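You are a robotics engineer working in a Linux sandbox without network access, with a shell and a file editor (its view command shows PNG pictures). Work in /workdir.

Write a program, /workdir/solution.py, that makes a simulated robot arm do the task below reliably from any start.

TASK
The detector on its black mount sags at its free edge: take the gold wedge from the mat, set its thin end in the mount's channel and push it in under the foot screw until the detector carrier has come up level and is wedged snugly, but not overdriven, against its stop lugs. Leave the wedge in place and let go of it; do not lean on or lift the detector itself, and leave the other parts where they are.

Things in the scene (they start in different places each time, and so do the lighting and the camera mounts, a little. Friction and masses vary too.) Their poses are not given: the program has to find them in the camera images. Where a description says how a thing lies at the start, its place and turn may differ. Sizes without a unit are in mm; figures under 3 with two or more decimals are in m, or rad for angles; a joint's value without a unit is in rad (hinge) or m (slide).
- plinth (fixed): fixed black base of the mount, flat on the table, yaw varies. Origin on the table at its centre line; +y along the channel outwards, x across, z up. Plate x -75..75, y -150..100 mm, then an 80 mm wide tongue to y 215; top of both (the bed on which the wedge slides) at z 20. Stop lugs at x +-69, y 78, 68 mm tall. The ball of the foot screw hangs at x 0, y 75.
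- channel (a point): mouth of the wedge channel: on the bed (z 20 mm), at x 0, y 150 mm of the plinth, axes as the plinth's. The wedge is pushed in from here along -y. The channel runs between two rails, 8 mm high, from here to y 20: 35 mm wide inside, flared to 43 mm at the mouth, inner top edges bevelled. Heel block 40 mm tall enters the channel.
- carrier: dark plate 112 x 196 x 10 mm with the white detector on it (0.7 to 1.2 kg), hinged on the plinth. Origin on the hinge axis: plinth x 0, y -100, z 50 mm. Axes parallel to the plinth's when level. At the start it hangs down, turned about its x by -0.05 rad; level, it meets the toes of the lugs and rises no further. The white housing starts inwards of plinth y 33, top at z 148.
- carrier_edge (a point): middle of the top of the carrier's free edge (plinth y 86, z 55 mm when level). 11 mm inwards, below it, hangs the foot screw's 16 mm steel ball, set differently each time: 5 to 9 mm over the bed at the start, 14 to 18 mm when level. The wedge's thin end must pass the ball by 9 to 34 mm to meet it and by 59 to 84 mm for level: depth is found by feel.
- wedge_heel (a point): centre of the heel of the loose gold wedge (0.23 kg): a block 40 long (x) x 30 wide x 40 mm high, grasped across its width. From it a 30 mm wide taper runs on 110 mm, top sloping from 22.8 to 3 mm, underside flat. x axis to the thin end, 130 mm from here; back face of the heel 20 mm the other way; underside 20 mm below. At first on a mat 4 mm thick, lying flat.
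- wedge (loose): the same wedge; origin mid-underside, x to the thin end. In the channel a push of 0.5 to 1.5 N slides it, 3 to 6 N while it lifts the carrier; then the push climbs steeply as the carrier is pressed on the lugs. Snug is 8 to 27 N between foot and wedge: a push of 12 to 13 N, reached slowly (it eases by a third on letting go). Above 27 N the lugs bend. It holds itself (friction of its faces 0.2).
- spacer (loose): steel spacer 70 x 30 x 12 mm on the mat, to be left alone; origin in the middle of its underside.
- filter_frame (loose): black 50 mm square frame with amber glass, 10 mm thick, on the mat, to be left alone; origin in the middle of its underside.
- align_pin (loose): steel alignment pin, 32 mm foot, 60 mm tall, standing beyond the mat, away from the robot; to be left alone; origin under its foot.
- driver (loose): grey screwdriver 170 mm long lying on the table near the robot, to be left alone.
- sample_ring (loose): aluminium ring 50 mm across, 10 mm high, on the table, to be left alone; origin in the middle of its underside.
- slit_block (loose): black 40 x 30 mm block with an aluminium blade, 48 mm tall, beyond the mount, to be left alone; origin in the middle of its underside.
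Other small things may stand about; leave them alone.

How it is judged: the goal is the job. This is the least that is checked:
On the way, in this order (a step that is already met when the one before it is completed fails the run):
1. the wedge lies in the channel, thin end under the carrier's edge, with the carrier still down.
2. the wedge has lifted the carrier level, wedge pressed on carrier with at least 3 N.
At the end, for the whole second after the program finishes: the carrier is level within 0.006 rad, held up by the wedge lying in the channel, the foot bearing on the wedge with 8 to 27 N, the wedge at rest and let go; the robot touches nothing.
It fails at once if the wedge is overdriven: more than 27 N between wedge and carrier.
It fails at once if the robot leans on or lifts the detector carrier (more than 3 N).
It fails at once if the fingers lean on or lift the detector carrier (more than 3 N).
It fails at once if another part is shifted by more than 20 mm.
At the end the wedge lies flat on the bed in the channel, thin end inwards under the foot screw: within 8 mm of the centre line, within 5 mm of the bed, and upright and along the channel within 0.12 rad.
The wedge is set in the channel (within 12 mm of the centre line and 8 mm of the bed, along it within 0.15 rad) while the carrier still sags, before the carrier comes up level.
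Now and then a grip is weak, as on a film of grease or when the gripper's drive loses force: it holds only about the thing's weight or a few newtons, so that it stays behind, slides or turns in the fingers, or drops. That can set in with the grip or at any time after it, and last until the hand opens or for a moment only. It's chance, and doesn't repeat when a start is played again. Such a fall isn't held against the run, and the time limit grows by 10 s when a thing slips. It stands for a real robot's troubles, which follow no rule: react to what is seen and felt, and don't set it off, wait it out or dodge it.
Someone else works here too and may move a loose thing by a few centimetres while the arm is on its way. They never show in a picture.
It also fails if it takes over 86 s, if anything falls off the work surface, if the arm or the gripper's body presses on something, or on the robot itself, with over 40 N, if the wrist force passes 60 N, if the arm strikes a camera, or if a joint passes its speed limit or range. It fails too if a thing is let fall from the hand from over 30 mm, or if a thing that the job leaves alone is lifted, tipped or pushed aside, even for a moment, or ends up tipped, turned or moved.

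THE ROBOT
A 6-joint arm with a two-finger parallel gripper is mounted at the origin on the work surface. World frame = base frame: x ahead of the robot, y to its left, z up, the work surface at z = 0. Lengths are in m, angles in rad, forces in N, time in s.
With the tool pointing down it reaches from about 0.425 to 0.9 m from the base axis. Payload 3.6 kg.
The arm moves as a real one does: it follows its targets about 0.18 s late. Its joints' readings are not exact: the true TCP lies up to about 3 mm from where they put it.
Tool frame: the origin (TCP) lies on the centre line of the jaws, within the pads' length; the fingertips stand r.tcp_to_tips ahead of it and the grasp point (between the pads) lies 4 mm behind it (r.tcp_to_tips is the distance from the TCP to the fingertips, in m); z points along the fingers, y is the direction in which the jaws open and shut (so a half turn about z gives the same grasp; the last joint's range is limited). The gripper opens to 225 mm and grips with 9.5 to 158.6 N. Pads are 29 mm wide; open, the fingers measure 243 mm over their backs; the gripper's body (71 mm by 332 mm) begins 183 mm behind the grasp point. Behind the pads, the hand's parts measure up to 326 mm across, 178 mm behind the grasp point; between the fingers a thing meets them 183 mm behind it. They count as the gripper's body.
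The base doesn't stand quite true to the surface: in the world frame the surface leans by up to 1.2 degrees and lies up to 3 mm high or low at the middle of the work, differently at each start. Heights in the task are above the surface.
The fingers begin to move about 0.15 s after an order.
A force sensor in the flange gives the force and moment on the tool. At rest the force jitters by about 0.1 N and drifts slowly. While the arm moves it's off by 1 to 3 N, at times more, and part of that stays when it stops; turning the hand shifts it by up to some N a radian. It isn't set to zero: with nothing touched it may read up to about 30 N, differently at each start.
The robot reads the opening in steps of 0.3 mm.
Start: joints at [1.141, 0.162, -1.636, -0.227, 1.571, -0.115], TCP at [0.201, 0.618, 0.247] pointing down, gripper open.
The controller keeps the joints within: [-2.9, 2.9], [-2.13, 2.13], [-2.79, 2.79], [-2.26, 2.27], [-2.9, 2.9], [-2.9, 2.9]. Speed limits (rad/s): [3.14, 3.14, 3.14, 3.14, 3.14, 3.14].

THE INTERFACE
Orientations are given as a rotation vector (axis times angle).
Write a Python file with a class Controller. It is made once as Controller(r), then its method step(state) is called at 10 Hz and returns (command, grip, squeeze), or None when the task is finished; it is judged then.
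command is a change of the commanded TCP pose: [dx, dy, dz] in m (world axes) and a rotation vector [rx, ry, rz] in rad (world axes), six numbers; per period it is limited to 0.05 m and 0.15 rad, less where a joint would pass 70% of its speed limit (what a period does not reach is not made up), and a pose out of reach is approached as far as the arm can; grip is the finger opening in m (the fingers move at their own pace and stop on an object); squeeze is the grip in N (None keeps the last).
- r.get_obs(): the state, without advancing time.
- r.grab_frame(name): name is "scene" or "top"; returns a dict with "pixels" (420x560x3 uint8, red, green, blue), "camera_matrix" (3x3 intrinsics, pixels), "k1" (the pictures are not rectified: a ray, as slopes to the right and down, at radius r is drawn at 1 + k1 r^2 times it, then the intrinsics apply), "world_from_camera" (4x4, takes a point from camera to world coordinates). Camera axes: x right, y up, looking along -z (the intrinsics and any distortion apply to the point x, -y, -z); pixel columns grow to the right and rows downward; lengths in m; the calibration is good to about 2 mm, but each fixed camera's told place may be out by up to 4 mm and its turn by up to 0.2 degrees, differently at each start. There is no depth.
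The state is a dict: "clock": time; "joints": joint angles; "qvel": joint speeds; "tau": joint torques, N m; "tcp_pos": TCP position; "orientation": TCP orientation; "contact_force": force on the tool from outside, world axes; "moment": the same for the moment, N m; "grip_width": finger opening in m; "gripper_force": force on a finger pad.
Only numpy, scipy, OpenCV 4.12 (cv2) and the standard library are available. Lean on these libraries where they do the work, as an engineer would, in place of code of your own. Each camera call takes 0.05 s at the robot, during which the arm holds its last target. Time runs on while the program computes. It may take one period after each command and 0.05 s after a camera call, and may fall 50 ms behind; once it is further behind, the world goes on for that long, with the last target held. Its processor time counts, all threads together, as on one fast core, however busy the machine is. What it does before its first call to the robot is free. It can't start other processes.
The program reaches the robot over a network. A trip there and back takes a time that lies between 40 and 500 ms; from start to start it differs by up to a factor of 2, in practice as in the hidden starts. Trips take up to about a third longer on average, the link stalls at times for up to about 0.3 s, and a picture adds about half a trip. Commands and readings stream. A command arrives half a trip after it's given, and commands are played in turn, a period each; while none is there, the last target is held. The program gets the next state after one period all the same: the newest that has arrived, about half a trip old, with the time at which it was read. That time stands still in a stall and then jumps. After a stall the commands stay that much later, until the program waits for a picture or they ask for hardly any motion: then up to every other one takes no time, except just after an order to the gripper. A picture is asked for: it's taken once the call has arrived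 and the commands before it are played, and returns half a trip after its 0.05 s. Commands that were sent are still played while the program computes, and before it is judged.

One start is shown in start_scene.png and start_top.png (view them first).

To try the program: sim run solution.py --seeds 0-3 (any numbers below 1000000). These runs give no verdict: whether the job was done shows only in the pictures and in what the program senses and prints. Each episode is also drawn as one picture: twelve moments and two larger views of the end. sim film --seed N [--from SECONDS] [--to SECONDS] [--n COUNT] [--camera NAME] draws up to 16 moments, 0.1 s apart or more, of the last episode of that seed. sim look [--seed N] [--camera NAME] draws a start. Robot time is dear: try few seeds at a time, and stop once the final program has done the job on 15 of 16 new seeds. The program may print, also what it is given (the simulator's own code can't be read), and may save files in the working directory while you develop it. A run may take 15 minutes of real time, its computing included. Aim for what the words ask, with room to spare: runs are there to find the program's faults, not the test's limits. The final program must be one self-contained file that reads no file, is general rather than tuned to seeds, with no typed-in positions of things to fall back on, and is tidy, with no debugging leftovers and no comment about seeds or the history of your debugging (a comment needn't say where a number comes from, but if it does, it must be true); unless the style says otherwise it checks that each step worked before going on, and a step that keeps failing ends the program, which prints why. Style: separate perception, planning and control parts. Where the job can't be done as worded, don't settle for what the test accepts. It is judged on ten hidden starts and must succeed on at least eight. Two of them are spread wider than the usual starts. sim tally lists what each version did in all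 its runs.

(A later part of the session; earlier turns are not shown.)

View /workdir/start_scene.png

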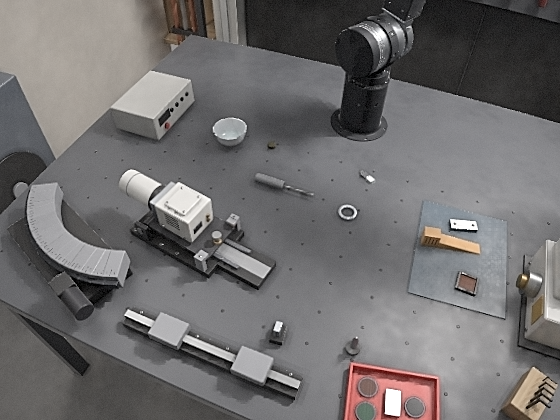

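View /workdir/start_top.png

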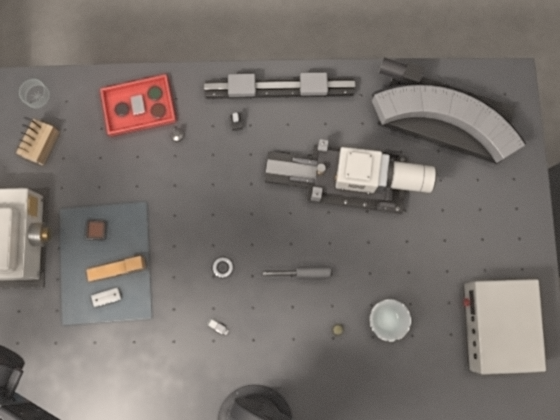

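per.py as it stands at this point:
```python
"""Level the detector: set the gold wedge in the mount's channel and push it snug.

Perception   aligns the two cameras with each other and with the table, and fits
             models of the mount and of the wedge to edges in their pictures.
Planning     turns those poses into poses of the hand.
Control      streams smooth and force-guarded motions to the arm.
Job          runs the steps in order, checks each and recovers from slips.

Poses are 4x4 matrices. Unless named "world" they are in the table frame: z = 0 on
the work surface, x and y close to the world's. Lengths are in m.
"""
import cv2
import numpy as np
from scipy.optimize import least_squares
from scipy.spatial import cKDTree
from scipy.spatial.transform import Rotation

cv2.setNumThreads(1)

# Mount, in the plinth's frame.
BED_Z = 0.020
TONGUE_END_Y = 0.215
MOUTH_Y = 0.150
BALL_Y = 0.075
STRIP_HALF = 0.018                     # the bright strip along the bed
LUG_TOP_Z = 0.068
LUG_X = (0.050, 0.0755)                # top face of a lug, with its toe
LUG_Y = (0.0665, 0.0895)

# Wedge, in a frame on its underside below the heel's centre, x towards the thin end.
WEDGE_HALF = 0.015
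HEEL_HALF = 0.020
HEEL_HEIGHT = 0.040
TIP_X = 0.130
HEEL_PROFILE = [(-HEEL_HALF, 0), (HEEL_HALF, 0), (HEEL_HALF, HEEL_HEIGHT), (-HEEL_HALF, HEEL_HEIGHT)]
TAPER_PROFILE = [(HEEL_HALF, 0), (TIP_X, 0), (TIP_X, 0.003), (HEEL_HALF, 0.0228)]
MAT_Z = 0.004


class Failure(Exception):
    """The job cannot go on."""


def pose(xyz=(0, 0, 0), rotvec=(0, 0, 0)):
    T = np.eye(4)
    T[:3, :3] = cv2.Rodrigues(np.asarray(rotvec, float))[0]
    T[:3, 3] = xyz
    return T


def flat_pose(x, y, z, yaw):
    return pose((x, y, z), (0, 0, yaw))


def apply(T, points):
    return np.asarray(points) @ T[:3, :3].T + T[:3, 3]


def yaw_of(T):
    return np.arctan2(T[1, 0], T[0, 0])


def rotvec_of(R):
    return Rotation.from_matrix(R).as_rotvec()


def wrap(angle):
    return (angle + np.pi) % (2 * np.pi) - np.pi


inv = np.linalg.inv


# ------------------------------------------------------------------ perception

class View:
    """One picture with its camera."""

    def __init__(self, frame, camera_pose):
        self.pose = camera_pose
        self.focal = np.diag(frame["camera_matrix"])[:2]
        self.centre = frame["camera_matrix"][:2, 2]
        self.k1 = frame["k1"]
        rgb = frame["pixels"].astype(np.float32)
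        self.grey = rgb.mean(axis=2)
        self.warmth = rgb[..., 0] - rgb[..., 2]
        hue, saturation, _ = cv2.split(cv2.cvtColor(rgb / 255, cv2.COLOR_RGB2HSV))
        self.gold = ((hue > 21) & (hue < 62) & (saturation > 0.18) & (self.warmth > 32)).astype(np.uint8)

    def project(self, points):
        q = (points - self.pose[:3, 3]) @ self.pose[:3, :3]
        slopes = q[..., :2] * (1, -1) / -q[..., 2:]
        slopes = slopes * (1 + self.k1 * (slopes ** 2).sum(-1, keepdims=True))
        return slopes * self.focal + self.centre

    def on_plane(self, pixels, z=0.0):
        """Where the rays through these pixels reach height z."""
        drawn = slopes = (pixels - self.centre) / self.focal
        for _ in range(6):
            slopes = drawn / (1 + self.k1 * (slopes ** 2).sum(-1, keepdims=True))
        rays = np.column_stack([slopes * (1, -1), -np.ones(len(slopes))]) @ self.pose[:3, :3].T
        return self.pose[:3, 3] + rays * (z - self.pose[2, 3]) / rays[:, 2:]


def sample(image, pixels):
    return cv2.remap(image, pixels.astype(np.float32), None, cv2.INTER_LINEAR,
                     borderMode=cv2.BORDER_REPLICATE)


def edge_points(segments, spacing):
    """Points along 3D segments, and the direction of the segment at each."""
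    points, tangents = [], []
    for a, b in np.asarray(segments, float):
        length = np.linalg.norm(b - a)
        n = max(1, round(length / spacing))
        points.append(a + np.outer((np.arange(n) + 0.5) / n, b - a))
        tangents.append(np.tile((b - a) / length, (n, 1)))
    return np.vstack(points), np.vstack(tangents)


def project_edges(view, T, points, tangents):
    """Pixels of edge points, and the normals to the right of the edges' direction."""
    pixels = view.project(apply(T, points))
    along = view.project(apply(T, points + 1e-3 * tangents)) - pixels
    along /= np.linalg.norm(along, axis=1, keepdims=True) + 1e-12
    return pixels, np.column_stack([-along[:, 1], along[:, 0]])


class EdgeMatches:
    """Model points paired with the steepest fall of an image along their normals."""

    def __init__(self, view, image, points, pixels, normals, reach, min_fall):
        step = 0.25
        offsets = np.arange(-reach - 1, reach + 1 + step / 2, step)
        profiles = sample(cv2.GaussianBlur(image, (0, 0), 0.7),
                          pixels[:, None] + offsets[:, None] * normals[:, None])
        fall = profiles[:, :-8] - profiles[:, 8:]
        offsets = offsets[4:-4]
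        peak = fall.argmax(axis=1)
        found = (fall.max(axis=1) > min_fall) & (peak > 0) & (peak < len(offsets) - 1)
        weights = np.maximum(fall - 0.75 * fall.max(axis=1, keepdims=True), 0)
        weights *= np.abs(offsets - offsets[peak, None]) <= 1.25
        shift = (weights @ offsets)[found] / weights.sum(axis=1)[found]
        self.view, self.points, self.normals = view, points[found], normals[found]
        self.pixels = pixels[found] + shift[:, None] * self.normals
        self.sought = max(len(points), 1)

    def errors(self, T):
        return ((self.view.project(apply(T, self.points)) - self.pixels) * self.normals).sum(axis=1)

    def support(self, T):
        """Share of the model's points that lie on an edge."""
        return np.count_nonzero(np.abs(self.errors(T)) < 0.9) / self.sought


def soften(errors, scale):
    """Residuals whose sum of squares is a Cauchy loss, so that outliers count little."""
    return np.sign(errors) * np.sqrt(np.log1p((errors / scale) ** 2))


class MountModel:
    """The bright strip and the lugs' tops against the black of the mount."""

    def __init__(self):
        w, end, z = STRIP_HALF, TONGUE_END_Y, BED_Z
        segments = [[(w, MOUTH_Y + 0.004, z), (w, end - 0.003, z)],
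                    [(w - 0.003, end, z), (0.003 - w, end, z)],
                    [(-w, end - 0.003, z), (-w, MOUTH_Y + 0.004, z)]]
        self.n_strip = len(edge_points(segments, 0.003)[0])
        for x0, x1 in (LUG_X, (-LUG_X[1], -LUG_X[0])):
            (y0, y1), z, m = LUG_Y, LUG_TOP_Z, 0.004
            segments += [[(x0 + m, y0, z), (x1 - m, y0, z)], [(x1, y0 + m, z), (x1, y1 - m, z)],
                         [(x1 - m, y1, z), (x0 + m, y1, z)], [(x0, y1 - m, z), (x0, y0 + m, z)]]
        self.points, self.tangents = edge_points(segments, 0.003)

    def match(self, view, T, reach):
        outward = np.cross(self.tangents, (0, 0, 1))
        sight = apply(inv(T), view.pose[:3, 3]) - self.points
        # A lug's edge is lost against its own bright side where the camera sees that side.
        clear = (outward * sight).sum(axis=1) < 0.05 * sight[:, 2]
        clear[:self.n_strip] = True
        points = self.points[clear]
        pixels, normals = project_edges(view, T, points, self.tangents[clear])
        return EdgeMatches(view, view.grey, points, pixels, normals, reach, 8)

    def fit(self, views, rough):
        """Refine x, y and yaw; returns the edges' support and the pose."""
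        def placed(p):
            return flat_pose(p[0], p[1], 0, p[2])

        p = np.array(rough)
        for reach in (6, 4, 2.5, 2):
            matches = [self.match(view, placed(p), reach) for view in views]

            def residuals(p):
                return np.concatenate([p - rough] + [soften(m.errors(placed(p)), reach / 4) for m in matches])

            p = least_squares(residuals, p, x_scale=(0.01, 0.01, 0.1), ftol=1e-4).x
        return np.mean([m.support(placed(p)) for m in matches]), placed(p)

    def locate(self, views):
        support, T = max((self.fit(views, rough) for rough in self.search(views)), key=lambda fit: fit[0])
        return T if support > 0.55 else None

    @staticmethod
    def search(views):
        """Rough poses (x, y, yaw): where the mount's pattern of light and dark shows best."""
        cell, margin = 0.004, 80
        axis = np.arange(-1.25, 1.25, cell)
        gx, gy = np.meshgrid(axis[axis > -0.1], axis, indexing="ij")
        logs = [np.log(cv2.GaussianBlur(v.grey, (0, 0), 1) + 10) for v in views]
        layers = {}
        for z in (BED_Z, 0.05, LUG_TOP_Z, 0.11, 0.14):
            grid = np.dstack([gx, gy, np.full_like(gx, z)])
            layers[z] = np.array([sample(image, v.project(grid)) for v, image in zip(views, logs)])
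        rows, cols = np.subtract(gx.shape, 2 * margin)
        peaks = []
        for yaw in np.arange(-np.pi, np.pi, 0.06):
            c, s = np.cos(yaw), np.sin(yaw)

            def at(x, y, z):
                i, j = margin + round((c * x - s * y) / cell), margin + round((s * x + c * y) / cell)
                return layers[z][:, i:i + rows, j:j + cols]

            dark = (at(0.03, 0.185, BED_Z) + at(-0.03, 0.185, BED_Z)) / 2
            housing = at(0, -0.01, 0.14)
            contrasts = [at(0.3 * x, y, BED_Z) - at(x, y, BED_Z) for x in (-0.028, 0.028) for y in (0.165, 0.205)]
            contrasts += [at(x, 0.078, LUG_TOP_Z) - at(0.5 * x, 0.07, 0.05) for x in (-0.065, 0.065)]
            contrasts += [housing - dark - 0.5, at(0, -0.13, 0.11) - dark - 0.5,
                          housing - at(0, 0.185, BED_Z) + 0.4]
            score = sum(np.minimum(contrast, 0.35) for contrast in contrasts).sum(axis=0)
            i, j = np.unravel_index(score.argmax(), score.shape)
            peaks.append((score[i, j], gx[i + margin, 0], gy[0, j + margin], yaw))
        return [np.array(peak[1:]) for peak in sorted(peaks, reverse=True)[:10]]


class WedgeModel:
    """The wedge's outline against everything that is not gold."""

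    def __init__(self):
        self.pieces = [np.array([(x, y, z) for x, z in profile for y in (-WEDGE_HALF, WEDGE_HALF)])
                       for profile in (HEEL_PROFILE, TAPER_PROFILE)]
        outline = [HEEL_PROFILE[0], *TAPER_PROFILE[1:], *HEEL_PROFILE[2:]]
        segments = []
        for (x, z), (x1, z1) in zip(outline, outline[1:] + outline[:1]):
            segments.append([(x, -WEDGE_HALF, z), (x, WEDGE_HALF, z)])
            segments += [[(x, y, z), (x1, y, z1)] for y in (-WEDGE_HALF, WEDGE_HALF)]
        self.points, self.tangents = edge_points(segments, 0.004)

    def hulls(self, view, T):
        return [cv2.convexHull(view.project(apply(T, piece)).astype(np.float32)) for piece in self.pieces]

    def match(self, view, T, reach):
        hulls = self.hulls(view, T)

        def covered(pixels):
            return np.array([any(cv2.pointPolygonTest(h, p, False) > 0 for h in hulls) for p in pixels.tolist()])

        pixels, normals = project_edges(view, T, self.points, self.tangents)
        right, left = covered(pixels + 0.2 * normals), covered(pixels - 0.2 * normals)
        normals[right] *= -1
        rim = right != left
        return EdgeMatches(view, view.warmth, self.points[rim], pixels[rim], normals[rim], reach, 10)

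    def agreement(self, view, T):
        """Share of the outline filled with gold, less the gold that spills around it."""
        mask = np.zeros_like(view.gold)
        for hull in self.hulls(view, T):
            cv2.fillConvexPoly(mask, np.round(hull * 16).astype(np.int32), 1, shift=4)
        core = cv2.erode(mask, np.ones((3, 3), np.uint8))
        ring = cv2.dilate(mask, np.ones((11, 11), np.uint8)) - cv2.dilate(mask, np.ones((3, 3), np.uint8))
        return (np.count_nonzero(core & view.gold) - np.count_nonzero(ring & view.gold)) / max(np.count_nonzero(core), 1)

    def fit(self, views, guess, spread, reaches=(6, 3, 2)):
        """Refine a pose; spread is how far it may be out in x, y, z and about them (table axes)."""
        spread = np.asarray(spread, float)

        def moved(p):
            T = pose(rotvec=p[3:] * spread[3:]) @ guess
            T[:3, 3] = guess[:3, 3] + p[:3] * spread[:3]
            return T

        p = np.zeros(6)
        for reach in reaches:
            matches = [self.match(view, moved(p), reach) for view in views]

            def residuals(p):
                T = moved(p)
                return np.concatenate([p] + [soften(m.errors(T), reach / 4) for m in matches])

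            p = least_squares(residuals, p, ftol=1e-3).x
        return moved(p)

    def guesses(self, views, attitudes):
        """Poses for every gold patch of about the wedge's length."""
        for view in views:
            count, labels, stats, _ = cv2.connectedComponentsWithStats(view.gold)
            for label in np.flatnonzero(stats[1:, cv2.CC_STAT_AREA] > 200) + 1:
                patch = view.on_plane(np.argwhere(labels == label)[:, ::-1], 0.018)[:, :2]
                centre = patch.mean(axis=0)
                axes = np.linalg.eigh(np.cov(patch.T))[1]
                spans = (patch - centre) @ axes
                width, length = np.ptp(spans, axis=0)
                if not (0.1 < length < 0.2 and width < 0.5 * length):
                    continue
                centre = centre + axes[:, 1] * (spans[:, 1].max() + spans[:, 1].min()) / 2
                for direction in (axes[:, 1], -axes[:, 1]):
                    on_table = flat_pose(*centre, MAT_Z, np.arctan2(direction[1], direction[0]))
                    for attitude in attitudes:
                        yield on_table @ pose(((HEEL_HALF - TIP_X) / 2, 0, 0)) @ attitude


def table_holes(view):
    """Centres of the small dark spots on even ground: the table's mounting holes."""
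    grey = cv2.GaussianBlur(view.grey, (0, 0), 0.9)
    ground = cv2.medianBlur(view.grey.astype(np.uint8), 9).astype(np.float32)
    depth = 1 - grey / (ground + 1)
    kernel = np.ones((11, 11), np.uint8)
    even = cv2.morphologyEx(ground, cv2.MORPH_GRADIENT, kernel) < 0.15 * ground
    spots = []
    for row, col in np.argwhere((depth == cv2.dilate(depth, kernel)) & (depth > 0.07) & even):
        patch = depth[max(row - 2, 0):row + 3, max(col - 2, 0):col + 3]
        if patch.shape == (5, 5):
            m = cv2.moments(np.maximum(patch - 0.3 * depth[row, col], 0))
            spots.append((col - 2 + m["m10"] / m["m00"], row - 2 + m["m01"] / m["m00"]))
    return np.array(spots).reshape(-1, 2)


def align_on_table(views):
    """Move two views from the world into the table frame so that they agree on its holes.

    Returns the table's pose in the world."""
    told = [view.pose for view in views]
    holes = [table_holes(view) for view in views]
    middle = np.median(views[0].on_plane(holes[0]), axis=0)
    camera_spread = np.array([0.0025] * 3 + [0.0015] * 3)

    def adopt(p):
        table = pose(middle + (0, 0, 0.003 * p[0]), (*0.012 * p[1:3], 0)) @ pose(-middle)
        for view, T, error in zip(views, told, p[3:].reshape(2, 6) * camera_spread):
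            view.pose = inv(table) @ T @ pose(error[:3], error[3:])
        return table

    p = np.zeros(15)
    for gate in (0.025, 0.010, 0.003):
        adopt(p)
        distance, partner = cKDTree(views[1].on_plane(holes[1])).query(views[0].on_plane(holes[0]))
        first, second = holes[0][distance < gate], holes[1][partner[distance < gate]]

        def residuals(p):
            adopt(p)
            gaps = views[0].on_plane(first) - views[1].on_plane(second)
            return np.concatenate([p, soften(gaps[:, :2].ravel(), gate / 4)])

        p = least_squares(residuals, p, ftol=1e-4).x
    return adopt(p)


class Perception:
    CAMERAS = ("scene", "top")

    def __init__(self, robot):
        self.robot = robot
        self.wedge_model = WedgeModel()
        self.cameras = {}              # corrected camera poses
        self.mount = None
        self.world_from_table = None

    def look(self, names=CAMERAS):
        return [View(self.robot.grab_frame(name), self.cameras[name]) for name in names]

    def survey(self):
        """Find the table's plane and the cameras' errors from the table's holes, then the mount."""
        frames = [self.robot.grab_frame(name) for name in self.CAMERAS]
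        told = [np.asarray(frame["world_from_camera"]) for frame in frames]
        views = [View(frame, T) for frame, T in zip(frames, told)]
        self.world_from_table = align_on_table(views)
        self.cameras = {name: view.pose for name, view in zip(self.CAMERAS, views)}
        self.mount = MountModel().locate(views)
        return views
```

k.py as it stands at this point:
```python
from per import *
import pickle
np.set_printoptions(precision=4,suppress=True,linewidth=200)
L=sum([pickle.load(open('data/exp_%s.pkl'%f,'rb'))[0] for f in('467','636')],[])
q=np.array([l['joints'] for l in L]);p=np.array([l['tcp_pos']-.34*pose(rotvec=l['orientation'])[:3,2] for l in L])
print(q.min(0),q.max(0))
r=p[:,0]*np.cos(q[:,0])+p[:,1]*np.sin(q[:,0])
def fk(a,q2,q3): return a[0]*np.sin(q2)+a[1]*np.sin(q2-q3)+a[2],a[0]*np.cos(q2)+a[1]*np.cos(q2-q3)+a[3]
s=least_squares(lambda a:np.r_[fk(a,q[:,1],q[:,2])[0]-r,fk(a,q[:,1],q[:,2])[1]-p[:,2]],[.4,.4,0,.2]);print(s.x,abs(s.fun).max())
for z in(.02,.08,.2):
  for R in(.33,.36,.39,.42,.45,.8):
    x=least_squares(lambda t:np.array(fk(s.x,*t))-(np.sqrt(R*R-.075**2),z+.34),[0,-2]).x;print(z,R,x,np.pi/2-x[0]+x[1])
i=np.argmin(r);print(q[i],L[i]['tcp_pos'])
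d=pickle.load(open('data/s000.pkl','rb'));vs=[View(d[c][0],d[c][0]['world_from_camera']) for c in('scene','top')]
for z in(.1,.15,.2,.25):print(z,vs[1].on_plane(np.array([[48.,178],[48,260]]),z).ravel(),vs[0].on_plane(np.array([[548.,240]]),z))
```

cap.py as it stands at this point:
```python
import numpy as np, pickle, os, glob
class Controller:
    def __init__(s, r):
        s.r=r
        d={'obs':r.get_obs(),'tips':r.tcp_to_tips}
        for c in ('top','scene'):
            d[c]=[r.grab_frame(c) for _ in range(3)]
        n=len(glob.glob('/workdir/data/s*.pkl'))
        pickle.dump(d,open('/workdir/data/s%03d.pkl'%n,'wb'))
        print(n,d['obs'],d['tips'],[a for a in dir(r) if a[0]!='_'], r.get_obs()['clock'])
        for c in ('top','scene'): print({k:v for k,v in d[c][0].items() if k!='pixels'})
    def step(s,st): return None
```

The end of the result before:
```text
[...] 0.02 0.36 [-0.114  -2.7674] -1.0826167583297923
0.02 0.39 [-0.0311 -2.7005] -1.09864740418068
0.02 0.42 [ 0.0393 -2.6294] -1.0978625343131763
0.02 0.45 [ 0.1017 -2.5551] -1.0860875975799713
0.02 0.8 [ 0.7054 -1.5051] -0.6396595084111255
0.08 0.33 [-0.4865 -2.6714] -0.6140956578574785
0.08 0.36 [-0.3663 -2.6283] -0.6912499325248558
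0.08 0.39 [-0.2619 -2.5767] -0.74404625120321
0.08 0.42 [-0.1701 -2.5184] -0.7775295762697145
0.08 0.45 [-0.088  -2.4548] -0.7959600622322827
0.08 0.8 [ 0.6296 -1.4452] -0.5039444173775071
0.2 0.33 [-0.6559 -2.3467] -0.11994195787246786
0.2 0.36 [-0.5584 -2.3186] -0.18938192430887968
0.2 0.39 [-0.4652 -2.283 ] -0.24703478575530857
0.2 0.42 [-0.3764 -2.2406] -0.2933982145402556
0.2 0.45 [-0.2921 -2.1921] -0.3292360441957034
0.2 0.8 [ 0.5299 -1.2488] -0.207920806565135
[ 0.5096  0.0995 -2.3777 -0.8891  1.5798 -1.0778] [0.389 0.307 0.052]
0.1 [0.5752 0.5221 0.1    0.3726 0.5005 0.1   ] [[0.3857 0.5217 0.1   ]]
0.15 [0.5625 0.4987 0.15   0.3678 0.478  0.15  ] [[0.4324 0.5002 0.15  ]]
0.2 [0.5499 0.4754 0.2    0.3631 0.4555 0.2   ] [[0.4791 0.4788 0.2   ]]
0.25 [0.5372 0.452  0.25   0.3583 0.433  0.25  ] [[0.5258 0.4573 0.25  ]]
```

```bash
cd /workdir; python3 - <<'E'
s=open('per.py').read()
a=s.index("    def guesses(self, views, attitudes)");b=s.index("def table_holes")
s=s[:a]+'''    def rate(self, views, T):
        """How well a pose explains the pictures, which may show only part of the wedge.

        Zero unless an end of the wedge is seen where the pose puts it."""
        matches = [self.match(view, T, 2) for view in views]
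        on_edge = np.vstack([m.points[np.abs(m.errors(T)) < 0.9] for m in matches])
        if np.count_nonzero(np.isclose(on_edge[:, 0], TIP_X) | np.isclose(on_edge[:, 0], -HEEL_HALF)) < 5:
            return 0.0
        return np.mean([self.agreement(view, T) + m.support(T) for view, m in zip(views, matches)]) / 2

    @staticmethod
    def guesses(views, z):
        """Poses at height z with an end of the wedge at an end of a long gold patch."""
        for view in views:
            _, labels, stats, _ = cv2.connectedComponentsWithStats(view.gold)
            for label in np.flatnonzero(stats[1:, cv2.CC_STAT_AREA] > 200) + 1:
                patch = view.on_plane(np.argwhere(labels == label)[:, ::-1], z + 0.012)[:, :2]
                centre = patch.mean(axis=0)
                axes = np.linalg.eigh(np.cov(patch.T))[1]
                width, length = np.ptp(patch @ axes, axis=0)
                if not (0.05 < length < 0.21 and width < 0.6 * length):
                    continue
                for direction in (axes[:, 1], -axes[:, 1]):
                    span = (patch - centre) @ direction
                    for heel in (span.max() - TIP_X, span.min() + HEEL_HALF):
                        yield flat_pose(*centre + heel * direction, z, np.arctan2(direction[1], direction[0]))


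'''+s[b:]
a=s.index("class Perception:")
s=s[:a]+'''class Perception:
    CAMERAS = ("scene", "top")
    LYING = (0.02, 0.02, 0.001, 0.003, 0.003, 0.2)      # spreads for WedgeModel.fit
    HELD = (0.008, 0.008, 0.006, 0.1, 0.1, 0.015)
    FALLEN = (0.02, 0.02, 0.02, 0.15, 0.15, 0.2)

    def __init__(self, robot):
        self.robot = robot
        self.model = WedgeModel()
        self.cameras = {}              # corrected camera poses
        self.world_from_table = None

    def look(self):
        return [View(self.robot.grab_frame(name), self.cameras[name]) for name in self.CAMERAS]

    def survey(self):
        """Align the cameras; returns the poses of mount and wedge, None for what is not seen."""
        frames = [self.robot.grab_frame(name) for name in self.CAMERAS]
        views = [View(frame, np.asarray(frame["world_from_camera"])) for frame in frames]
        self.world_from_table = align_on_table(views)
        self.cameras = {name: view.pose for name, view in zip(self.CAMERAS, views)}
        wedge = self.best_wedge(views, self.model.guesses(views, MAT_Z), self.LYING, 0.6)
        return MountModel().locate(views), wedge

    def best_wedge(self, views, guesses, spread, least):
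        fits = [self.model.fit(views, guess, spread) for guess in guesses]
        rating, T = max(((self.model.rate(views, T), T) for T in fits), key=lambda r: r[0], default=(0, None))
        return T if rating > least else None

    def wedge_near(self, expected):
        """The wedge lying at or around a pose, with the hand over it."""
        views = self.look()
        guesses = [T for T in self.model.guesses(views, expected[2, 3])
                   if np.linalg.norm(T[:3, 3] - expected[:3, 3]) < 0.1 and T[:3, 0] @ expected[:3, 0] > 0.5]
        return self.best_wedge(views, [expected] + guesses, self.LYING, 0.25)

    def wedge_in_hand(self, expected, grip_point):
        """The wedge between the fingers; it may have turned about the point where it is gripped."""
        guesses = [expected @ pose(grip_point, (0, pitch, 0)) @ pose(-grip_point)
                   for pitch in (0, 0.15, -0.15, 0.35, -0.35, 0.6, -0.6)]
        return self.best_wedge(self.look(), guesses, self.HELD, 0.25)

    def wedge_anywhere(self):
        """The wedge in clear view, on its underside on whatever it came to rest."""
        views = self.look()
        guesses = [T for z in (0.0, BED_Z) for T in self.model.guesses(views, z)]
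        return self.best_wedge(views, guesses, self.FALLEN, 0.45)


# -------------------------------------------------------------------- planning

# A hand pose has its origin between the fingertips, z up along the fingers and x across the
# jaws' travel. Holding the wedge, its x points to the thin end.
PAD_HALF = 0.0145
GRIP_POINT = np.array([0.025, 0, 0.015])    # by the wedge's centre of mass, above its neighbours
GRIP_OPENING = 0.064
CARRY_Z = 0.068                             # the wedge's underside clears the loose parts
TRAVEL_Z = 0.24
CHECK_TIP_Y = 0.122                         # thin end well short of the carrier
SET_TIP_Y = 0.098                           # centre of mass on the tongue, thin end still clear
PUSH_HEIGHT = 0.016                         # fingertips above the bed, clear of the rails
PUSH_GAP = 0.014
WRIST_LIMIT = 2.6


def raised(T, dz):
    return pose((0, 0, dz)) @ T


def at_height(T, z):
    return raised(T, z - T[2, 3])


def pitch_of(T):
    return -np.arcsin(np.clip(T[2, 0], -1, 1))


def without_roll(T):
    """The pose with the jaws' travel level, and upright too if it nearly is."""
    pitch = pitch_of(T) if abs(pitch_of(T)) > 0.04 else 0.0
    return flat_pose(*T[:3, 3], yaw_of(T)) @ pose(rotvec=(0, pitch, 0))


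class Planner:
    def __init__(self, mount):
        self.mount = mount

    def wedge_in_channel(self, tip_y):
        return self.mount @ flat_pose(0, tip_y + TIP_X, BED_Z, -np.pi / 2)

    def tip(self, wedge):
        """The thin end in the plinth's frame."""
        return apply(inv(self.mount) @ wedge, (TIP_X, 0, 0))

    def is_in_channel(self, wedge):
        tip, heel = self.tip(wedge), apply(inv(self.mount), wedge[:3, 3])
        return (abs(tip[0]) < 0.005 and abs(heel[0]) < 0.008 and tip[1] < min(heel[1], CHECK_TIP_Y)
                and max(abs(tip[2] - BED_Z), abs(heel[2] - BED_Z)) < 0.005)

    def is_under_carrier(self, wedge):
        x, y, _ = self.tip(wedge)
        return abs(x) < LUG_X[1] + WEDGE_HALF and y < LUG_Y[1]

    @staticmethod
    def heel_top(wedge):
        return wedge @ pose((0, 0, HEEL_HEIGHT))

    @staticmethod
    def grasp(wedge):
        return wedge @ pose(GRIP_POINT)

    def pusher(self, tip_y):
        """The shut fingers against the back of the heel, with the thin end at tip_y."""
        return self.wedge_in_channel(tip_y) @ pose((-HEEL_HALF - PAD_HALF, 0, PUSH_HEIGHT))

    def wrist_flip(self, wedge, wrist_angle):
        """Of the two ways round for the tool (0 or pi), the one that turns least within the wrist's range."""
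        ends = (self.grasp(wedge), self.grasp(self.wedge_in_channel(SET_TIP_Y)))

        def cost(flip):
            start, end = (wrist_angle(hand, flip) for hand in ends)
            return abs(end - start) + 100 * max(max(abs(start), abs(end)) - WRIST_LIMIT, 0) + 0.1 * abs(start)

        return min((0.0, np.pi), key=cost)


# --------------------------------------------------------------------- control

PERIOD = 0.1
SENSOR_TO_TIPS = 0.335                      # lever of a sideways force at the fingertips


def azimuth_of(T):
    return np.arctan2(T[1, 3], T[0, 3])


class Arm:
    """Motions are generators that set the targets for one period at a time."""

    def __init__(self, state, tcp_to_tips):
        self.state = state
        self.fresh = True
        self.sent = pose(state["tcp_pos"], state["orientation"])
        self.tool_from_hand = pose((0, 0, tcp_to_tips), (np.pi, 0, 0))
        self.world_from_table = np.eye(4)
        self.flip = 0.0                # half turn between the hand pose and the tool
        self.target = self.measured()
        self.opening = state["grip_width"]
        self.squeeze = 20.0

    def observe(self, state):
        self.fresh = state["clock"] > self.state["clock"]
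        self.state = state

    def command(self):
        tool = self.world_from_table @ self.target @ flat_pose(0, 0, 0, self.flip) @ inv(self.tool_from_hand)
        change = np.concatenate([tool[:3, 3] - self.sent[:3, 3], rotvec_of(tool[:3, :3] @ self.sent[:3, :3].T)])
        self.sent = tool
        return change, self.opening, self.squeeze

    def hand_pose(self, tool):
        return inv(self.world_from_table) @ tool @ self.tool_from_hand @ flat_pose(0, 0, 0, -self.flip)

    def measured(self):
        return self.hand_pose(pose(self.state["tcp_pos"], self.state["orientation"]))

    def set_frames(self, world_from_table=None, flip=None):
        """Change what hand poses refer to, without moving."""
        if world_from_table is not None:
            self.world_from_table = world_from_table
        if flip is not None:
            self.flip = flip
        self.target = self.hand_pose(self.sent)

    def correct(self, error):
        """The hand is found to be this far from where the arm's readings put it."""
        self.set_frames(self.world_from_table @ pose(-np.asarray(error)))

    def wrist_angle(self, hand, flip):
        """The last joint's angle at a hand pose, nearly."""
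        now = self.measured()
        turn = yaw_of(hand) + flip - yaw_of(now) - self.flip
        return wrap(self.state["joints"][5] + azimuth_of(hand) - azimuth_of(now) - turn)

    def load(self):
        """Force and moment on the tool in table axes, with the sensor's offset."""
        return np.array([self.state["contact_force"], self.state["moment"]]) @ self.world_from_table[:3, :3]

    def mean_load(self, periods=3):
        loads = []
        for _ in range(periods):
            yield
            loads.append(self.load())
        return np.mean(loads, axis=0)

    def move(self, goal, speed=0.15, watch=None):
        """A smooth straight move that turns the way the wrist's range allows."""
        start = self.target
        turn = (self.wrist_angle(start, self.flip) - self.wrist_angle(goal, self.flip)
                + azimuth_of(goal) - azimuth_of(start))
        tilt = rotvec_of((flat_pose(0, 0, 0, turn) @ start)[:3, :3].T @ goal[:3, :3])
        shift = goal[:3, 3] - start[:3, 3]
        duration = 0.3 + 1.5 * max(np.linalg.norm(shift) / speed, abs(turn) / 1.35, np.linalg.norm(tilt) / 0.5)
        for u in np.linspace(0, 1, round(duration / PERIOD) + 1)[1:]:
            u = u * u * (3 - 2 * u)
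            self.target = flat_pose(0, 0, 0, u * turn) @ start @ pose(rotvec=u * tilt)
            self.target[:3, 3] = start[:3, 3] + u * shift
            yield
            if watch:
                watch()

    def settle(self):
        """Wait for the arm to come to rest on its target."""
        for _ in range(25):
            yield
            error = np.linalg.norm(self.measured()[:3, 3] - self.target[:3, 3])
            if error < 0.002 and np.abs(self.state["qvel"]).max() < 0.012:
                return
        if error > 0.004:
            self.sent = pose(self.state["tcp_pos"], self.state["orientation"])
            self.set_frames()
            raise Setback("the arm does not reach its target")

    def advance(self, direction, speed):
        """One period of a move by feel; it waits while no new readings come."""
        if self.fresh:
            self.target = pose(direction * speed * PERIOD) @ self.target
        yield

    def feel_down(self, lowest, speed, threshold=3.0):
        """Go down until something holds the hand up (True) or to the lowest height (False)."""
        free = (yield from self.mean_load(2))[0, 2]
        while True:
            while self.target[2, 3] > lowest and self.load()[0, 2] - free < threshold:
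                yield from self.advance(np.array([0, 0, -1.0]), speed)
            yield from self.mean_load(3)
            if (yield from self.mean_load(2))[0, 2] - free > threshold:
                return True
            if self.target[2, 3] <= lowest:
                return False

    def grip(self, opening, squeeze=None):
        """Order an opening and wait until the fingers reach it or press on something."""
        self.opening = opening
        self.squeeze = squeeze or self.squeeze
        for period in range(20):
            yield
            pressing = opening < self.state["grip_width"] and self.state["gripper_force"] > 0.8 * self.squeeze
            if period > 2 and (pressing or abs(self.state["grip_width"] - opening) < 0.003):
                return


# ------------------------------------------------------------------------- job

TRIES = 4
CARRY_SQUEEZE = 60.0
SETTING_SQUEEZE = 15.0                      # lets the wedge settle flat between the fingers
LIFTING_PUSH = 2.2                          # between the push that slides and the push that lifts
JAM_PUSH = 8.5
SNUG_PUSH = 12.5
LIFT_TRAVEL = 0.049                         # of the wedge, from meeting the ball to level
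LEVEL_TIP_Y = (BALL_Y - 0.084, BALL_Y - 0.059)


class Job:
    def __init__(self, robot, arm):
        self.arm = arm
        self.eyes = Perception(robot)
        self.plan = None
        self.height_known = False

    def run(self):
        wedge = self.survey()
        for attempt in range(TRIES):
            try:
                if attempt:
                    wedge = yield from self.find_again()
                if not self.plan.is_in_channel(wedge):
                    wedge = yield from self.approach(wedge)
                    held = yield from self.pick(wedge)
                    wedge = yield from self.place(held)
                tip_y = yield from self.push(wedge)
                yield from self.check_result(tip_y)
                return
            except Setback as setback:
                print(f"setback at {self.arm.state['clock']:.1f} s: {setback}")
        raise Failure(f"no success in {TRIES} tries")

    def survey(self):
        for _ in range(TRIES):
            mount, wedge = self.eyes.survey()
            if mount is not None and wedge is not None:
                self.plan = Planner(mount)
                self.arm.set_frames(self.eyes.world_from_table)
                return without_roll(wedge)
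        raise Failure(f"the {'mount' if mount is None else 'wedge'} is not seen")

    def find_again(self):
        """Take the hand out of both cameras' way and look for the wedge."""
        arm = self.arm
        yield from arm.move(raised(arm.target, 0.03))
        clear = flat_pose(*arm.target[:2, 3], TRAVEL_Z, yaw_of(arm.target))
        yield from arm.move(clear, 0.4)
        yield from arm.move(flat_pose(0, 0, 0, 0.3) @ clear, 0.4)
        yield from arm.settle()
        wedge = self.eyes.wedge_anywhere()
        if wedge is None or wedge[2, 2] < 0.85:
            raise Setback("the wedge is not seen lying on its underside")
        return without_roll(wedge)

    def travel(self, goal):
        """To a pose from above, with the fingers shut."""
        self.arm.opening = 0.0
        yield from self.arm.move(at_height(goal, self.arm.target[2, 3]), 0.45)
        yield from self.arm.move(goal, 0.3)

    def approach(self, wedge):
        """Hover over the heel, follow the wedge if it was moved, and learn its height by touch."""
        arm, plan = self.arm, self.plan
        if plan.is_under_carrier(wedge):
            raise Failure("the wedge lies under the carrier but not in the channel")
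        arm.set_frames(flip=plan.wrist_flip(wedge, arm.wrist_angle))
        clearance = 0.02
        yield from self.travel(raised(plan.heel_top(wedge), clearance))
        for _ in range(TRIES):
            yield from arm.settle()
            seen = self.eyes.wedge_near(wedge)
            if seen is None:
                raise Setback("the wedge is no longer under the hand")
            ends = [(0, 0, 0), (TIP_X, 0, 0)]
            if np.linalg.norm(apply(seen, ends) - apply(wedge, ends), axis=1).max() < 0.003:
                break
            print("the wedge was moved")
            wedge = without_roll(seen)
            yield from arm.move(raised(plan.heel_top(wedge), clearance))
        else:
            raise Setback("the wedge does not stay in one place")
        if not self.height_known:
            top = plan.heel_top(wedge)[2, 3]
            yield from arm.move(raised(arm.target, -0.005))
            if not (yield from arm.feel_down(top - 0.014, 0.005)):
                raise Setback("the heel is not felt where it was seen")
            arm.correct((0, 0, top - arm.measured()[2, 3]))
            self.height_known = True
            yield from arm.move(raised(plan.heel_top(wedge), 0.012), 0.05)
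            yield from arm.settle()
        return wedge

    def is_holding(self):
        return abs(self.arm.state["grip_width"] - 2 * WEDGE_HALF) < 0.003

    def check_holding(self):
        if not self.is_holding():
            raise Setback("the wedge has slipped out of the fingers")

    def see_in_hand(self, held):
        """The wedge's pose relative to the hand, as seen; held is the pose expected."""
        yield from self.arm.settle()
        self.check_holding()
        hand = self.arm.target
        seen = self.eyes.wedge_in_hand(hand @ held, apply(inv(held), (0, 0, 0.005)))
        yield
        self.check_holding()
        return None if seen is None else inv(hand) @ seen

    def pick(self, wedge):
        """Grip and lift the wedge; returns its pose relative to the hand."""
        arm = self.arm
        grasp = self.plan.grasp(wedge)
        yield from arm.grip(GRIP_OPENING)
        yield from arm.move(at_height(grasp, arm.target[2, 3]))
        yield from arm.settle()
        free = arm.load()[0, 2]

        def check_free():
            if arm.load()[0, 2] - free > 6:
                raise Setback("the fingers came down on something")

        yield from arm.move(grasp, 0.04, check_free)
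        yield from arm.settle()
        check_free()
        yield from arm.grip(0.0, CARRY_SQUEEZE)
        if not self.is_holding() or arm.state["gripper_force"] < 0.5 * CARRY_SQUEEZE:
            yield from arm.grip(GRIP_OPENING)
            raise Setback("no firm grip across the wedge")
        yield from arm.move(at_height(grasp, CARRY_Z + GRIP_POINT[2]), 0.1, self.check_holding)
        held = yield from self.see_in_hand(pose(-GRIP_POINT))
        slipped = held is None or abs(pitch_of(held)) > 0.07 or apply(held, GRIP_POINT)[2] < -0.006
        if slipped or arm.state["gripper_force"] < 0.5 * CARRY_SQUEEZE:
            yield from self.set_down(grasp)
            raise Setback("the grip does not hold the wedge")
        return held

    def set_down(self, resting):
        """Lower the wedge by feel to where the hand has this pose, and let go."""
        arm = self.arm
        if arm.target[2, 3] > resting[2, 3] + 0.025:
            yield from arm.feel_down(resting[2, 3] + 0.02, 0.02)
        arm.squeeze = SETTING_SQUEEZE
        yield from arm.feel_down(resting[2, 3] - 0.005, 0.005)
        yield from arm.grip(GRIP_OPENING)

    def place(self, held):
        """Carry the wedge over the channel, centre it by sight and set it in; returns its pose."""
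        arm, plan = self.arm, self.plan
        over = at_height(plan.wedge_in_channel(CHECK_TIP_Y), CARRY_Z)
        yield from arm.move(plan.grasp(over), 0.2, self.check_holding)
        seen = yield from self.see_in_hand(held)
        if seen is not None:
            held = seen
        # The jaws centre the wedge, so what it seems to be off to the side is the arm's error.
        aside = apply(held, GRIP_POINT)[1]
        arm.correct(arm.target[:3, 1] * aside)
        centre = apply(held, GRIP_POINT) - (0, aside, 0)
        held = pose(centre) @ pose(rotvec=rotvec_of(without_roll(held)[:3, :3])) @ pose(-GRIP_POINT)

        goal = plan.wedge_in_channel(SET_TIP_Y)
        resting = goal @ inv(held)
        yield from arm.move(raised(resting, 0.03), 0.1, self.check_holding)
        yield from arm.move(raised(resting, 0.011), 0.04, self.check_holding)
        yield from arm.settle()
        yield from self.set_down(resting)
        yield from arm.move(at_height(arm.target, BED_Z + HEEL_HEIGHT + 0.015), 0.08)
        yield from arm.move(at_height(plan.pusher(SET_TIP_Y + PUSH_GAP), arm.target[2, 3]))
        arm.opening = 0.0
        yield from arm.settle()
        wedge = self.eyes.wedge_near(goal)
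        if wedge is None or not plan.is_in_channel(wedge):
            raise Setback("the wedge is not seen in the channel")
        return wedge

    def push(self, wedge):
        """Push the heel with the shut fingers until the wedge is snug; returns the thin end's y."""
        arm, plan = self.arm, self.plan
        start_y = plan.tip(wedge)[1]
        start = plan.pusher(start_y + PUSH_GAP)
        inward, across = start[:3, 0], start[:3, 1]
        if arm.target[2, 3] > CARRY_Z + HEEL_HEIGHT:
            arm.set_frames(flip=plan.wrist_flip(wedge, arm.wrist_angle))
            yield from self.travel(raised(start, HEEL_HEIGHT))
        yield from arm.move(start, 0.08)
        yield from arm.settle()
        zero = yield from arm.mean_load()

        def tip_y(hand):
            return start_y + PUSH_GAP - (hand[:3, 3] - start[:3, 3]) @ inward

        def push_of(load):
            # The moment is far steadier than the force while the arm moves.
            return (load - zero)[1] @ across / (SENSOR_TO_TIPS - 0.005)

        def withdraw():
            yield from arm.move(pose(-0.015 * inward) @ arm.target, 0.03)
            yield from arm.settle()

        # Briskly while level is surely some way off. Meeting the ball tells how far that is.
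        brisk_until, last_free, lifting = LEVEL_TIP_Y[1] + 0.012, start_y, []
        while tip_y(arm.target) > brisk_until:
            yield from arm.advance(inward, 0.012)
            force = push_of(arm.load())
            if force > JAM_PUSH:
                yield from withdraw()
                raise Setback("the wedge jams before the carrier is level")
            if force > LIFTING_PUSH:
                lifting.append(force)
            elif len(lifting) < 3:
                last_free, lifting = tip_y(arm.measured()), []
            if len(lifting) == 3 and start_y > BALL_Y:
                brisk_until = last_free - LIFT_TRAVEL + 0.006

        # Slowly until the push climbs, then at a crawl up to the snug push.
        climbing = min(np.median(lifting) + 1.5, 7.0) if lifting else 7.0
        force = 0.0
        while force < SNUG_PUSH - 0.7:
            while (force := push_of(arm.load())) < SNUG_PUSH - 0.7:
                if tip_y(arm.target) < LEVEL_TIP_Y[0] - 0.015:
                    yield from withdraw()
                    raise Failure("the wedge is all the way in, but the push does not climb")
                yield from arm.advance(inward, 0.002 if force < climbing else 0.0005)
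            yield from arm.mean_load(4)
            force = push_of((yield from arm.mean_load()))
        end_y = tip_y(arm.measured())
        print(f"pushed with {force:.1f} N, {1000 * (last_free - end_y):.0f} mm after meeting the ball")
        yield from withdraw()
        return end_y

    def check_result(self, tip_y):
        """With the hand away, the wedge must lie in the channel at a depth that levels the carrier."""
        arm, plan = self.arm, self.plan
        yield from arm.move(raised(plan.pusher(tip_y + 0.04), 0.04))
        yield from arm.move(raised(plan.pusher(tip_y + 0.12), 0.1), 0.3)
        yield from arm.settle()
        wedge = self.eyes.wedge_near(plan.wedge_in_channel(tip_y))
        if wedge is None or not plan.is_in_channel(wedge):
            raise Failure("after the push the wedge is not seen in the channel")
        tip_y = plan.tip(wedge)[1]
        if tip_y > LEVEL_TIP_Y[1] + 0.003:
            raise Setback("the wedge went tight too early for the carrier to be level")
        print(f"done: the thin end is {1000 * (BALL_Y - tip_y):.0f} mm past the ball")


class Controller:
    def __init__(self, r):
        self.arm = Arm(r.get_obs(), r.tcp_to_tips)
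        self.steps = Job(r, self.arm).run()

    def step(self, state):
        self.arm.observe(state)
        try:
            next(self.steps)
        except StopIteration:
            return None
        except Failure as failure:
            print(f"stopped: {failure}")
            return None
        return self.arm.command()
'''
s=s.replace('''    """The job cannot go on."""
''','''    """The job cannot go on."""


class Setback(Exception):
    """A step did not work; the job looks for the wedge again and retries."""
''')
s=s.replace("SENSOR_TO_TIPS = 0.335                      # lever of a sideways force at the fingertips","PUSH_LEVER = 0.33                           # from the force sensor to where the fingers push").replace("(SENSOR_TO_TIPS - 0.005)","PUSH_LEVER")
open('solution.py','w').write(s)
E
cat > t2.py <<'E'
from solution import *
import pickle,time,glob
np.set_printoptions(precision=3,suppress=True,linewidth=200)
class R:
    def grab_frame(s,n): return s.f[n]
r=R()
for fn,s0 in (('467','s003'),('636','s002')):
    log,fr,M,cams,WT=pickle.load(open('data/exp_%s.pkl'%fn,'rb'))
    d=pickle.load(open('data/%s.pkl'%s0,'rb'));r.f={k:d[k][0] for k in('top','scene')};P=Perception(r);M,W=P.survey();pl=Planner(M)
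    def rate(T): return None if T is None else round(P.model.rate(P.look(),T),2)
    for i,(tag,h,fs) in enumerate(fr):
        r.f=dict(zip(P.CAMERAS,fs));t=time.time()
        if i<2:
            for dx in [(0,0,0),(.03,0,0),(-.03,0,0),(0,.03,.2),(.02,-.02,-.3)]:
                E=W@flat_pose(dx[0],dx[1],0,dx[2]);T=P.wedge_near(E);print(tag,dx,rate(T),None if T is None else (inv(W)@T)[:3,3]*1e3,'local',rate(P.model.fit(P.look(),E,P.LYING)))
        elif i<4:
            E=raised(W,.06) if i==2 else raised(pl.wedge_in_channel(.1),.013)
            T=P.wedge_in_hand(E,GRIP_POINT);print(tag,rate(T),(inv(E)@T)[:3,3]*1e3,rotvec_of((inv(E)@T)[:3,:3]),time.time()-t)
        else:
            T=P.wedge_near(pl.wedge_in_channel(.1 if i==4 else .01 if fn=='467' else -.005));print(tag,rate(T),None if T is None else (pl.tip(T)*1e3,pl.is_in_channel(T)))
for fn in sorted(glob.glob('data/s*.pkl')):
    d=pickle.load(open(fn,'rb'));r.f={k:d[k][1] for k in('top','scene')};P=Perception(r);M,W=P.survey();t=time.time();T=P.wedge_anywhere();print(round(P.model.rate(P.look(),W),2),(inv(W)@T)[:3,3]*1e3,rotvec_of((inv(W)@T)[:3,:3]),time.time()-t)
E
OMP_NUM_THREADS=1 python3 t2.py
```

```text
go (0, 0, 0) 0.5 [ 0.672 -0.017  0.552] local 0.5
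go (0.03, 0, 0) 0.5 [ 0.675 -0.009  0.552] local 0.23
go (-0.03, 0, 0) 0.5 [ 0.73  -0.057  0.733] local 0.5
go (0, 0.03, 0.2) 0.5 [ 0.733 -0.031  0.614] local 0.16
go (0.02, -0.02, -0.3) 0.5 [ 0.652 -0.06   0.555] local 0.0
up (0, 0, 0) 0.41 [0.801 2.597 0.695] local 0.41
up (0.03, 0, 0) 0.4 [0.808 2.555 0.928] local 0.0
up (-0.03, 0, 0) 0.41 [0.825 2.607 0.721] local 0.39
up (0, 0.03, 0.2) 0.41 [0.851 2.724 0.996] local 0.17
up (0.02, -0.02, -0.3) 0.4 [0.808 2.577 0.909] local -0.01
lift 0.38 [ 1.068 -0.934 -9.795] [-0.023  0.027 -0.018] 0.16796636581420898
carry 0.62 [-6.469  0.889 -0.144] [-0.013  0.006 -0.01 ] 0.16933608055114746
open 0.6 (array([  1.764, 100.461,  21.176]), np.True_)
back None None
go (0, 0, 0) 0.59 [ 0.264  0.844 -1.163] local 0.58
go (0.03, 0, 0) 0.59 [ 0.853  0.807 -1.014] local 0.59
go (-0.03, 0, 0) 0.58 [ 0.239  0.832 -1.124] local 0.0
go (0, 0.03, 0.2) 0.59 [ 0.298  0.783 -1.059] local 0.15
go (0.02, -0.02, -0.3) 0.59 [ 0.212  0.877 -1.16 ] local -0.01
up (0, 0, 0) 0.63 [-1.746  2.23   0.471] local 0.63
up (0.03, 0, 0) 0.64 [-1.738  2.195  0.399] local 0.49
up (-0.03, 0, 0) 0.63 [-1.769  2.204  0.439] local 0.0
up (0, 0.03, 0.2) 0.63 [-1.72   2.213  0.427] local 0.21
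up (0.02, -0.02, -0.3) 0.64 [-1.732  2.212  0.412] local 0.21
lift 0.63 [ -1.756   0.96  -13.941] [-0.058 -0.002  0.001] 0.17401933670043945
carry 0.42 [-13.987   2.111   3.157] [ 0.084  0.014 -0.011] 0.16698908805847168
open 0.4 (array([-2.355, 14.604, 20.592]), np.True_)
back None None
0.96 [ 0.03  -0.101  0.288] [-0.003  0.004  0.001] 0.7875328063964844
0.96 [-0.115  1.311  1.343] [ 0.064  0.014 -0.012] 0.7329814434051514
0.91 [ 0.054 -0.245  0.669] [-0.004  0.008  0.002] 0.9481308460235596
0.9 [ 0.145  0.308 -0.107] [ 0.016 -0.006 -0.003] 0.5599877834320068
0.98 [ 0.098  0.299 -0.047] [ 0.018 -0.004 -0.002] 0.6943771839141846
0.93 [-0.03   1.575  1.183] [ 0.073  0.01  -0.014] 0.7715456485748291
0.98 [0.03  0.095 0.295] [ 0.005  0.002 -0.   ] 0.9830803871154785
0.97 [ 0.02  -0.126 -0.293] [-0.015 -0.005 -0.001] 0.7018649578094482
0.94 [-0.096 -1.809  1.717] [-0.076  0.015  0.017] 0.9120020866394043
0.94 [-0.053 -0.173  0.207] [-0.002 -0.     0.002] 0.7458405494689941
0.88 [ 0.47  -0.448 -0.848] [-0.019 -0.026  0.004] 0.8793323040008545
0.96 [ 0.064  0.478 -0.135] [ 0.033 -0.006 -0.006] 0.698103666305542
```

```bash
cd /workdir; python3 - <<'E'
s=open('solution.py').read()
s=s.replace('''in x, y, z and about them (table axes)."""''','''along and about its own axes."""''')
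s=s.replace('''            T = pose(rotvec=p[3:] * spread[3:]) @ guess
            T[:3, 3] = guess[:3, 3] + p[:3] * spread[:3]
            return T
''','''            return guess @ pose(p[:3] * spread[:3], p[3:] * spread[3:])
''')
s=s.replace("HELD = (0.008, 0.008, 0.006, 0.1, 0.1, 0.015)","HELD = (0.01, 0.008, 0.006, 0.003, 0.08, 0.01)").replace("FALLEN = (0.02, 0.02, 0.02, 0.15, 0.15, 0.2)","FALLEN = (0.02, 0.02, 0.02, 0.02, 0.15, 0.2)")
a=s.index("    def best_wedge");b=s.index("    def wedge_in_hand")
s=s[:a]+'''    def best_wedge(self, views, guesses, spread, least, expected=None):
        """The best fit if it rates above least; a fit from the expected pose gets the benefit of doubt."""
        best = None
        for guess in ([] if expected is None else [expected]) + list(guesses):
            T = self.model.fit(views, guess, spread)
            rating = self.model.rate(views, T)
            if rating > least:
                best, least = T, rating + (0.06 if guess is expected else 0)
        return best

    def wedge_at(self, expected):
        """The wedge lying within a few millimetres of a pose."""
        return self.best_wedge(self.look(), [], self.LYING, 0.25, expected)

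    def wedge_near(self, expected):
        """The wedge lying within a few centimetres of a pose, with the hand over it."""
        views = self.look()
        guesses = [T for T in self.model.guesses(views, expected[2, 3])
                   if np.linalg.norm(T[:3, 3] - expected[:3, 3]) < 0.07 and T[:3, 0] @ expected[:3, 0] > 0.5]
        return self.best_wedge(views, guesses, self.LYING, 0.3, expected)

'''+s[b:]
s=s.replace("for pitch in (0, 0.15,","for pitch in (0.15,").replace('''        return self.best_wedge(self.look(), guesses, self.HELD, 0.25)''','''        guesses += [expected @ pose((dx, 0, 0)) for dx in (-0.012, 0.012)]
        return self.best_wedge(self.look(), guesses, self.HELD, 0.25, expected)''')
s=s.replace("self.eyes.wedge_near(goal)","self.eyes.wedge_at(goal)").replace("self.eyes.wedge_near(plan.wedge_in_channel(tip_y))","self.eyes.wedge_at(plan.wedge_in_channel(tip_y))")
open('solution.py','w').write(s)
E
sed -i 's/T=P.wedge_near(pl/T=P.wedge_at(pl/; s/raised(W,.06)/raised(W,.046)/' t2.py; OMP_NUM_THREADS=1 python3 t2.py | grep -v '^go\|^up'
cat > dev.py <<'E'


import pickle as _pk, os as _os
_C=Controller
_bw=Perception.best_wedge
def _best(self,views,guesses,spread,least,expected=None):
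    T=_bw(self,views,guesses,spread,least,expected)
    if T is None: print('  see None')
    else:
        d=inv(expected)@T if expected is not None else T
        print('  t%.1f see %.2f'%(self.ctl.arm.state['clock'],self.model.rate(views,T)),np.round(d[:3,3]*1e3,1),np.round(rotvec_of(d[:3,:3]),3))
    return T
Perception.best_wedge=_best
class _R:
    def __init__(s,r): s.r=r;s.tcp_to_tips=r.tcp_to_tips;s.fr=[];s.t=0
    def get_obs(s): return s.r.get_obs()
    def grab_frame(s,n):
        f=s.r.grab_frame(n);s.fr.append((s.t,n,f));return f
class Controller(_C):
    def __init__(s,r):
        s.r=_R(r);s.arm=Arm(r.get_obs(),r.tcp_to_tips);s.job=Job(s.r,s.arm);s.job.eyes.ctl=s;s.steps=s.job.run();s.log=[]
    def step(s,st):
        s.r.t=st['clock'];out=super().step(st)
        g=s.steps;tag=[]
        while g is not None: tag.append(g.gi_code.co_name);g=g.gi_yieldfrom
        s.log.append(dict(st,tag='/'.join(tag[1:]),target=s.arm.target.copy(),meas=s.arm.measured(),load=s.arm.load()))
        if out is None:
            M=s.job.plan.mount;n='%d_%d'%(M[0,3]*1e3,-M[1,3]*1e3);print('  log',n)
            _pk.dump((s.log,s.r.fr,M,s.job.eyes.cameras),open('/workdir/data/run_%s.pkl'%n,'wb'))
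        return out
E
cat solution.py dev.py > d.py; sim run d.py --seeds 0-3
```

```text
lift 0.38 [ 1.484 -1.058  1.308] [-0.    -0.022 -0.006] 0.2180325984954834
carry 0.61 [-6.46   1.081 -0.387] [-0.     0.003 -0.01 ] 0.22023868560791016
open 0.6 (array([  1.674, 100.455,  21.259]), np.True_)
back None None
lift 0.63 [-1.7    1.978 -0.191] [-0.002  0.001 -0.004] 0.21050310134887695
carry 0.42 [-13.974   1.062   4.571] [ 0.     0.03  -0.003] 0.19470524787902832
open 0.4 (array([ 0.716, 99.685, 21.266]), np.True_)
back None None
0.96 [ 0.051 -0.065  0.234] [-0.001  0.004  0.001] 0.6852612495422363
0.96 [-0.069  0.864  1.103] [ 0.035  0.013 -0.009] 0.6690359115600586
0.91 [-0.224 -0.178  0.608] [-0.001  0.005  0.001] 0.9143195152282715
0.9 [ 0.075  0.138 -0.059] [ 0.007 -0.005 -0.001] 0.49382543563842773
0.98 [ 0.1    0.088 -0.039] [ 0.006 -0.003 -0.   ] 0.7140626907348633
0.93 [0.009 0.737 0.441] [ 0.035  0.003 -0.007] 0.7210438251495361
0.98 [0.068 0.107 0.373] [ 0.003  0.002 -0.001] 0.864976167678833
0.97 [ 0.056 -0.079 -0.154] [-0.009 -0.004 -0.001] 0.6609063148498535
0.94 [-0.039 -1.069  1.223] [-0.04   0.013  0.011] 0.8293466567993164
0.94 [-0.133 -0.081  0.235] [-0.    -0.    -0.001] 0.6934385299682617
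0.88 [ 0.468 -0.229 -0.872] [-0.01  -0.026  0.002] 0.8453879356384277
0.96 [ 0.034  0.284 -0.049] [ 0.021 -0.005 -0.004] 0.718691349029541
seed 0: ran (61.19 s, 1.08 s of it while the program computed)
  peaks (forces smoothed over 0.04 s; joint_speed as a share of its limit): {'wrist_N': 20.82, 'joint_speed': 0.35}
  printed:
      t0.0 see 0.90 [611.3 143.4   5.7] [ 1.00e-03 -1.00e-03  1.32e+00]
      t5.6 see 0.50 [0.8 0.  0.5] [ 0.    -0.001  0.011]
      t19.8 see 0.38 [ 0.9 -1.2  1.4] [-0.    -0.02  -0.004]
      t25.3 see 0.63 [-8.2  2.5 -2.5] [-0.     0.026 -0.003]
      t35.5 see 0.75 [-0.6  2.7  1.2] [ 0.     0.    -0.015]
    pushed with 12.5 N, 51 mm after meeting the ball
      t59.1 see 0.49 [-1.2  2.1  1.9] [ 0.    -0.001 -0.038]
    done: the thin end is 64 mm past the ball
      log 467_261
seed 1: ran (57.8 s, 1.33 s of it while the program computed)
  peaks (forces smoothed over 0.04 s; joint_speed as a share of its limit): {'wrist_N': 24.07, 'joint_speed': 0.32}
  printed:
      t0.0 see 0.91 [390.4 308.7   5.4] [-1.000e-03  1.000e-03  1.587e+00]
      t5.0 see 0.59 [ 0.2  1.1 -1.2] [-0.001  0.001  0.001]
      t16.7 see 0.63 [-1.1  2.6 -0.5] [-0.001  0.001 -0.002]
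      t21.7 see 0.44 [-13.3  -1.3   1.7] [ 0.001  0.006 -0.002]
      t31.3 see 0.94 [0.  2.8 1.4] [ 0.    -0.001 -0.012]
    pushed with 12.5 N, 50 mm after meeting the ball
      t55.7 see 0.45 [-4.2  3.   1.8] [-0.    -0.    -0.038]
    done: the thin end is 83 mm past the ball
      log 636_107
seed 2: ran (56.78 s, 1.16 s of it while the program computed)
  peaks (forces smoothed over 0.04 s; joint_speed as a share of its limit): {'wrist_N': 21.04, 'joint_speed': 0.2}
  printed:
      t0.0 see 0.97 [565.1 328.2   5.1] [ 1.00e-03 -1.00e-03 -1.85e+00]
      t5.1 see 0.81 [-0.4 -0.2  0.5] [0.002 0.001 0.004]
      t19.3 see 0.64 [ 2.5  1.9 -1.2] [ 0.     0.006 -0.019]
      t24.1 see 0.60 [0.1 1.7 0.5] [ 0.    -0.007 -0.001]
      t33.5 see 0.77 [-0.4  1.9  0.8] [0.001 0.001 0.006]
    pushed with 13.2 N, 50 mm after meeting the ball
      t54.7 see 0.55 [-3.3  1.5  1.8] [ 0.001 -0.001 -0.043]
    done: the thin end is 65 mm past the ball
      log 470_313
seed 3: ran (59.52 s, 1.24 s of it while the program computed)
  peaks (forces smoothed over 0.04 s; joint_speed as a share of its limit): {'wrist_N': 21.37, 'joint_speed': 0.3}
  printed:
      t0.0 see 0.96 [370.3 240.2   4.5] [-1.000e-03  1.000e-03  1.563e+00]
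      t4.8 see 0.63 [ 0.2  0.7 -0.5] [-0.    -0.001 -0.006]
      t18.9 see 0.58 [-1.3 -2.6 -0.7] [-0.001 -0.015 -0.009]
      t23.9 see 0.51 [-0.8  7.3  3.1] [ 0.     0.03  -0.002]
      t32.4 see 0.86 [6.8 0.6 0.7] [ 0.001  0.001 -0.001]
    pushed with 13.1 N, 51 mm after meeting the ball
      t57.7 see 0.56 [0.6 2.4 1.7] [ 0.001 -0.001 -0.03 ]
    done: the thin end is 70 mm past the ball
      log 515_311
seed 0 drawn, picture: /workdir/pics/film_18_0.png
seed 1 drawn, picture: /workdir/pics/film_18_1.png
seed 2 drawn, picture: /workdir/pics/film_18_2.png
seed 3 drawn, picture: /workdir/pics/film_18_3.png
4 run
```

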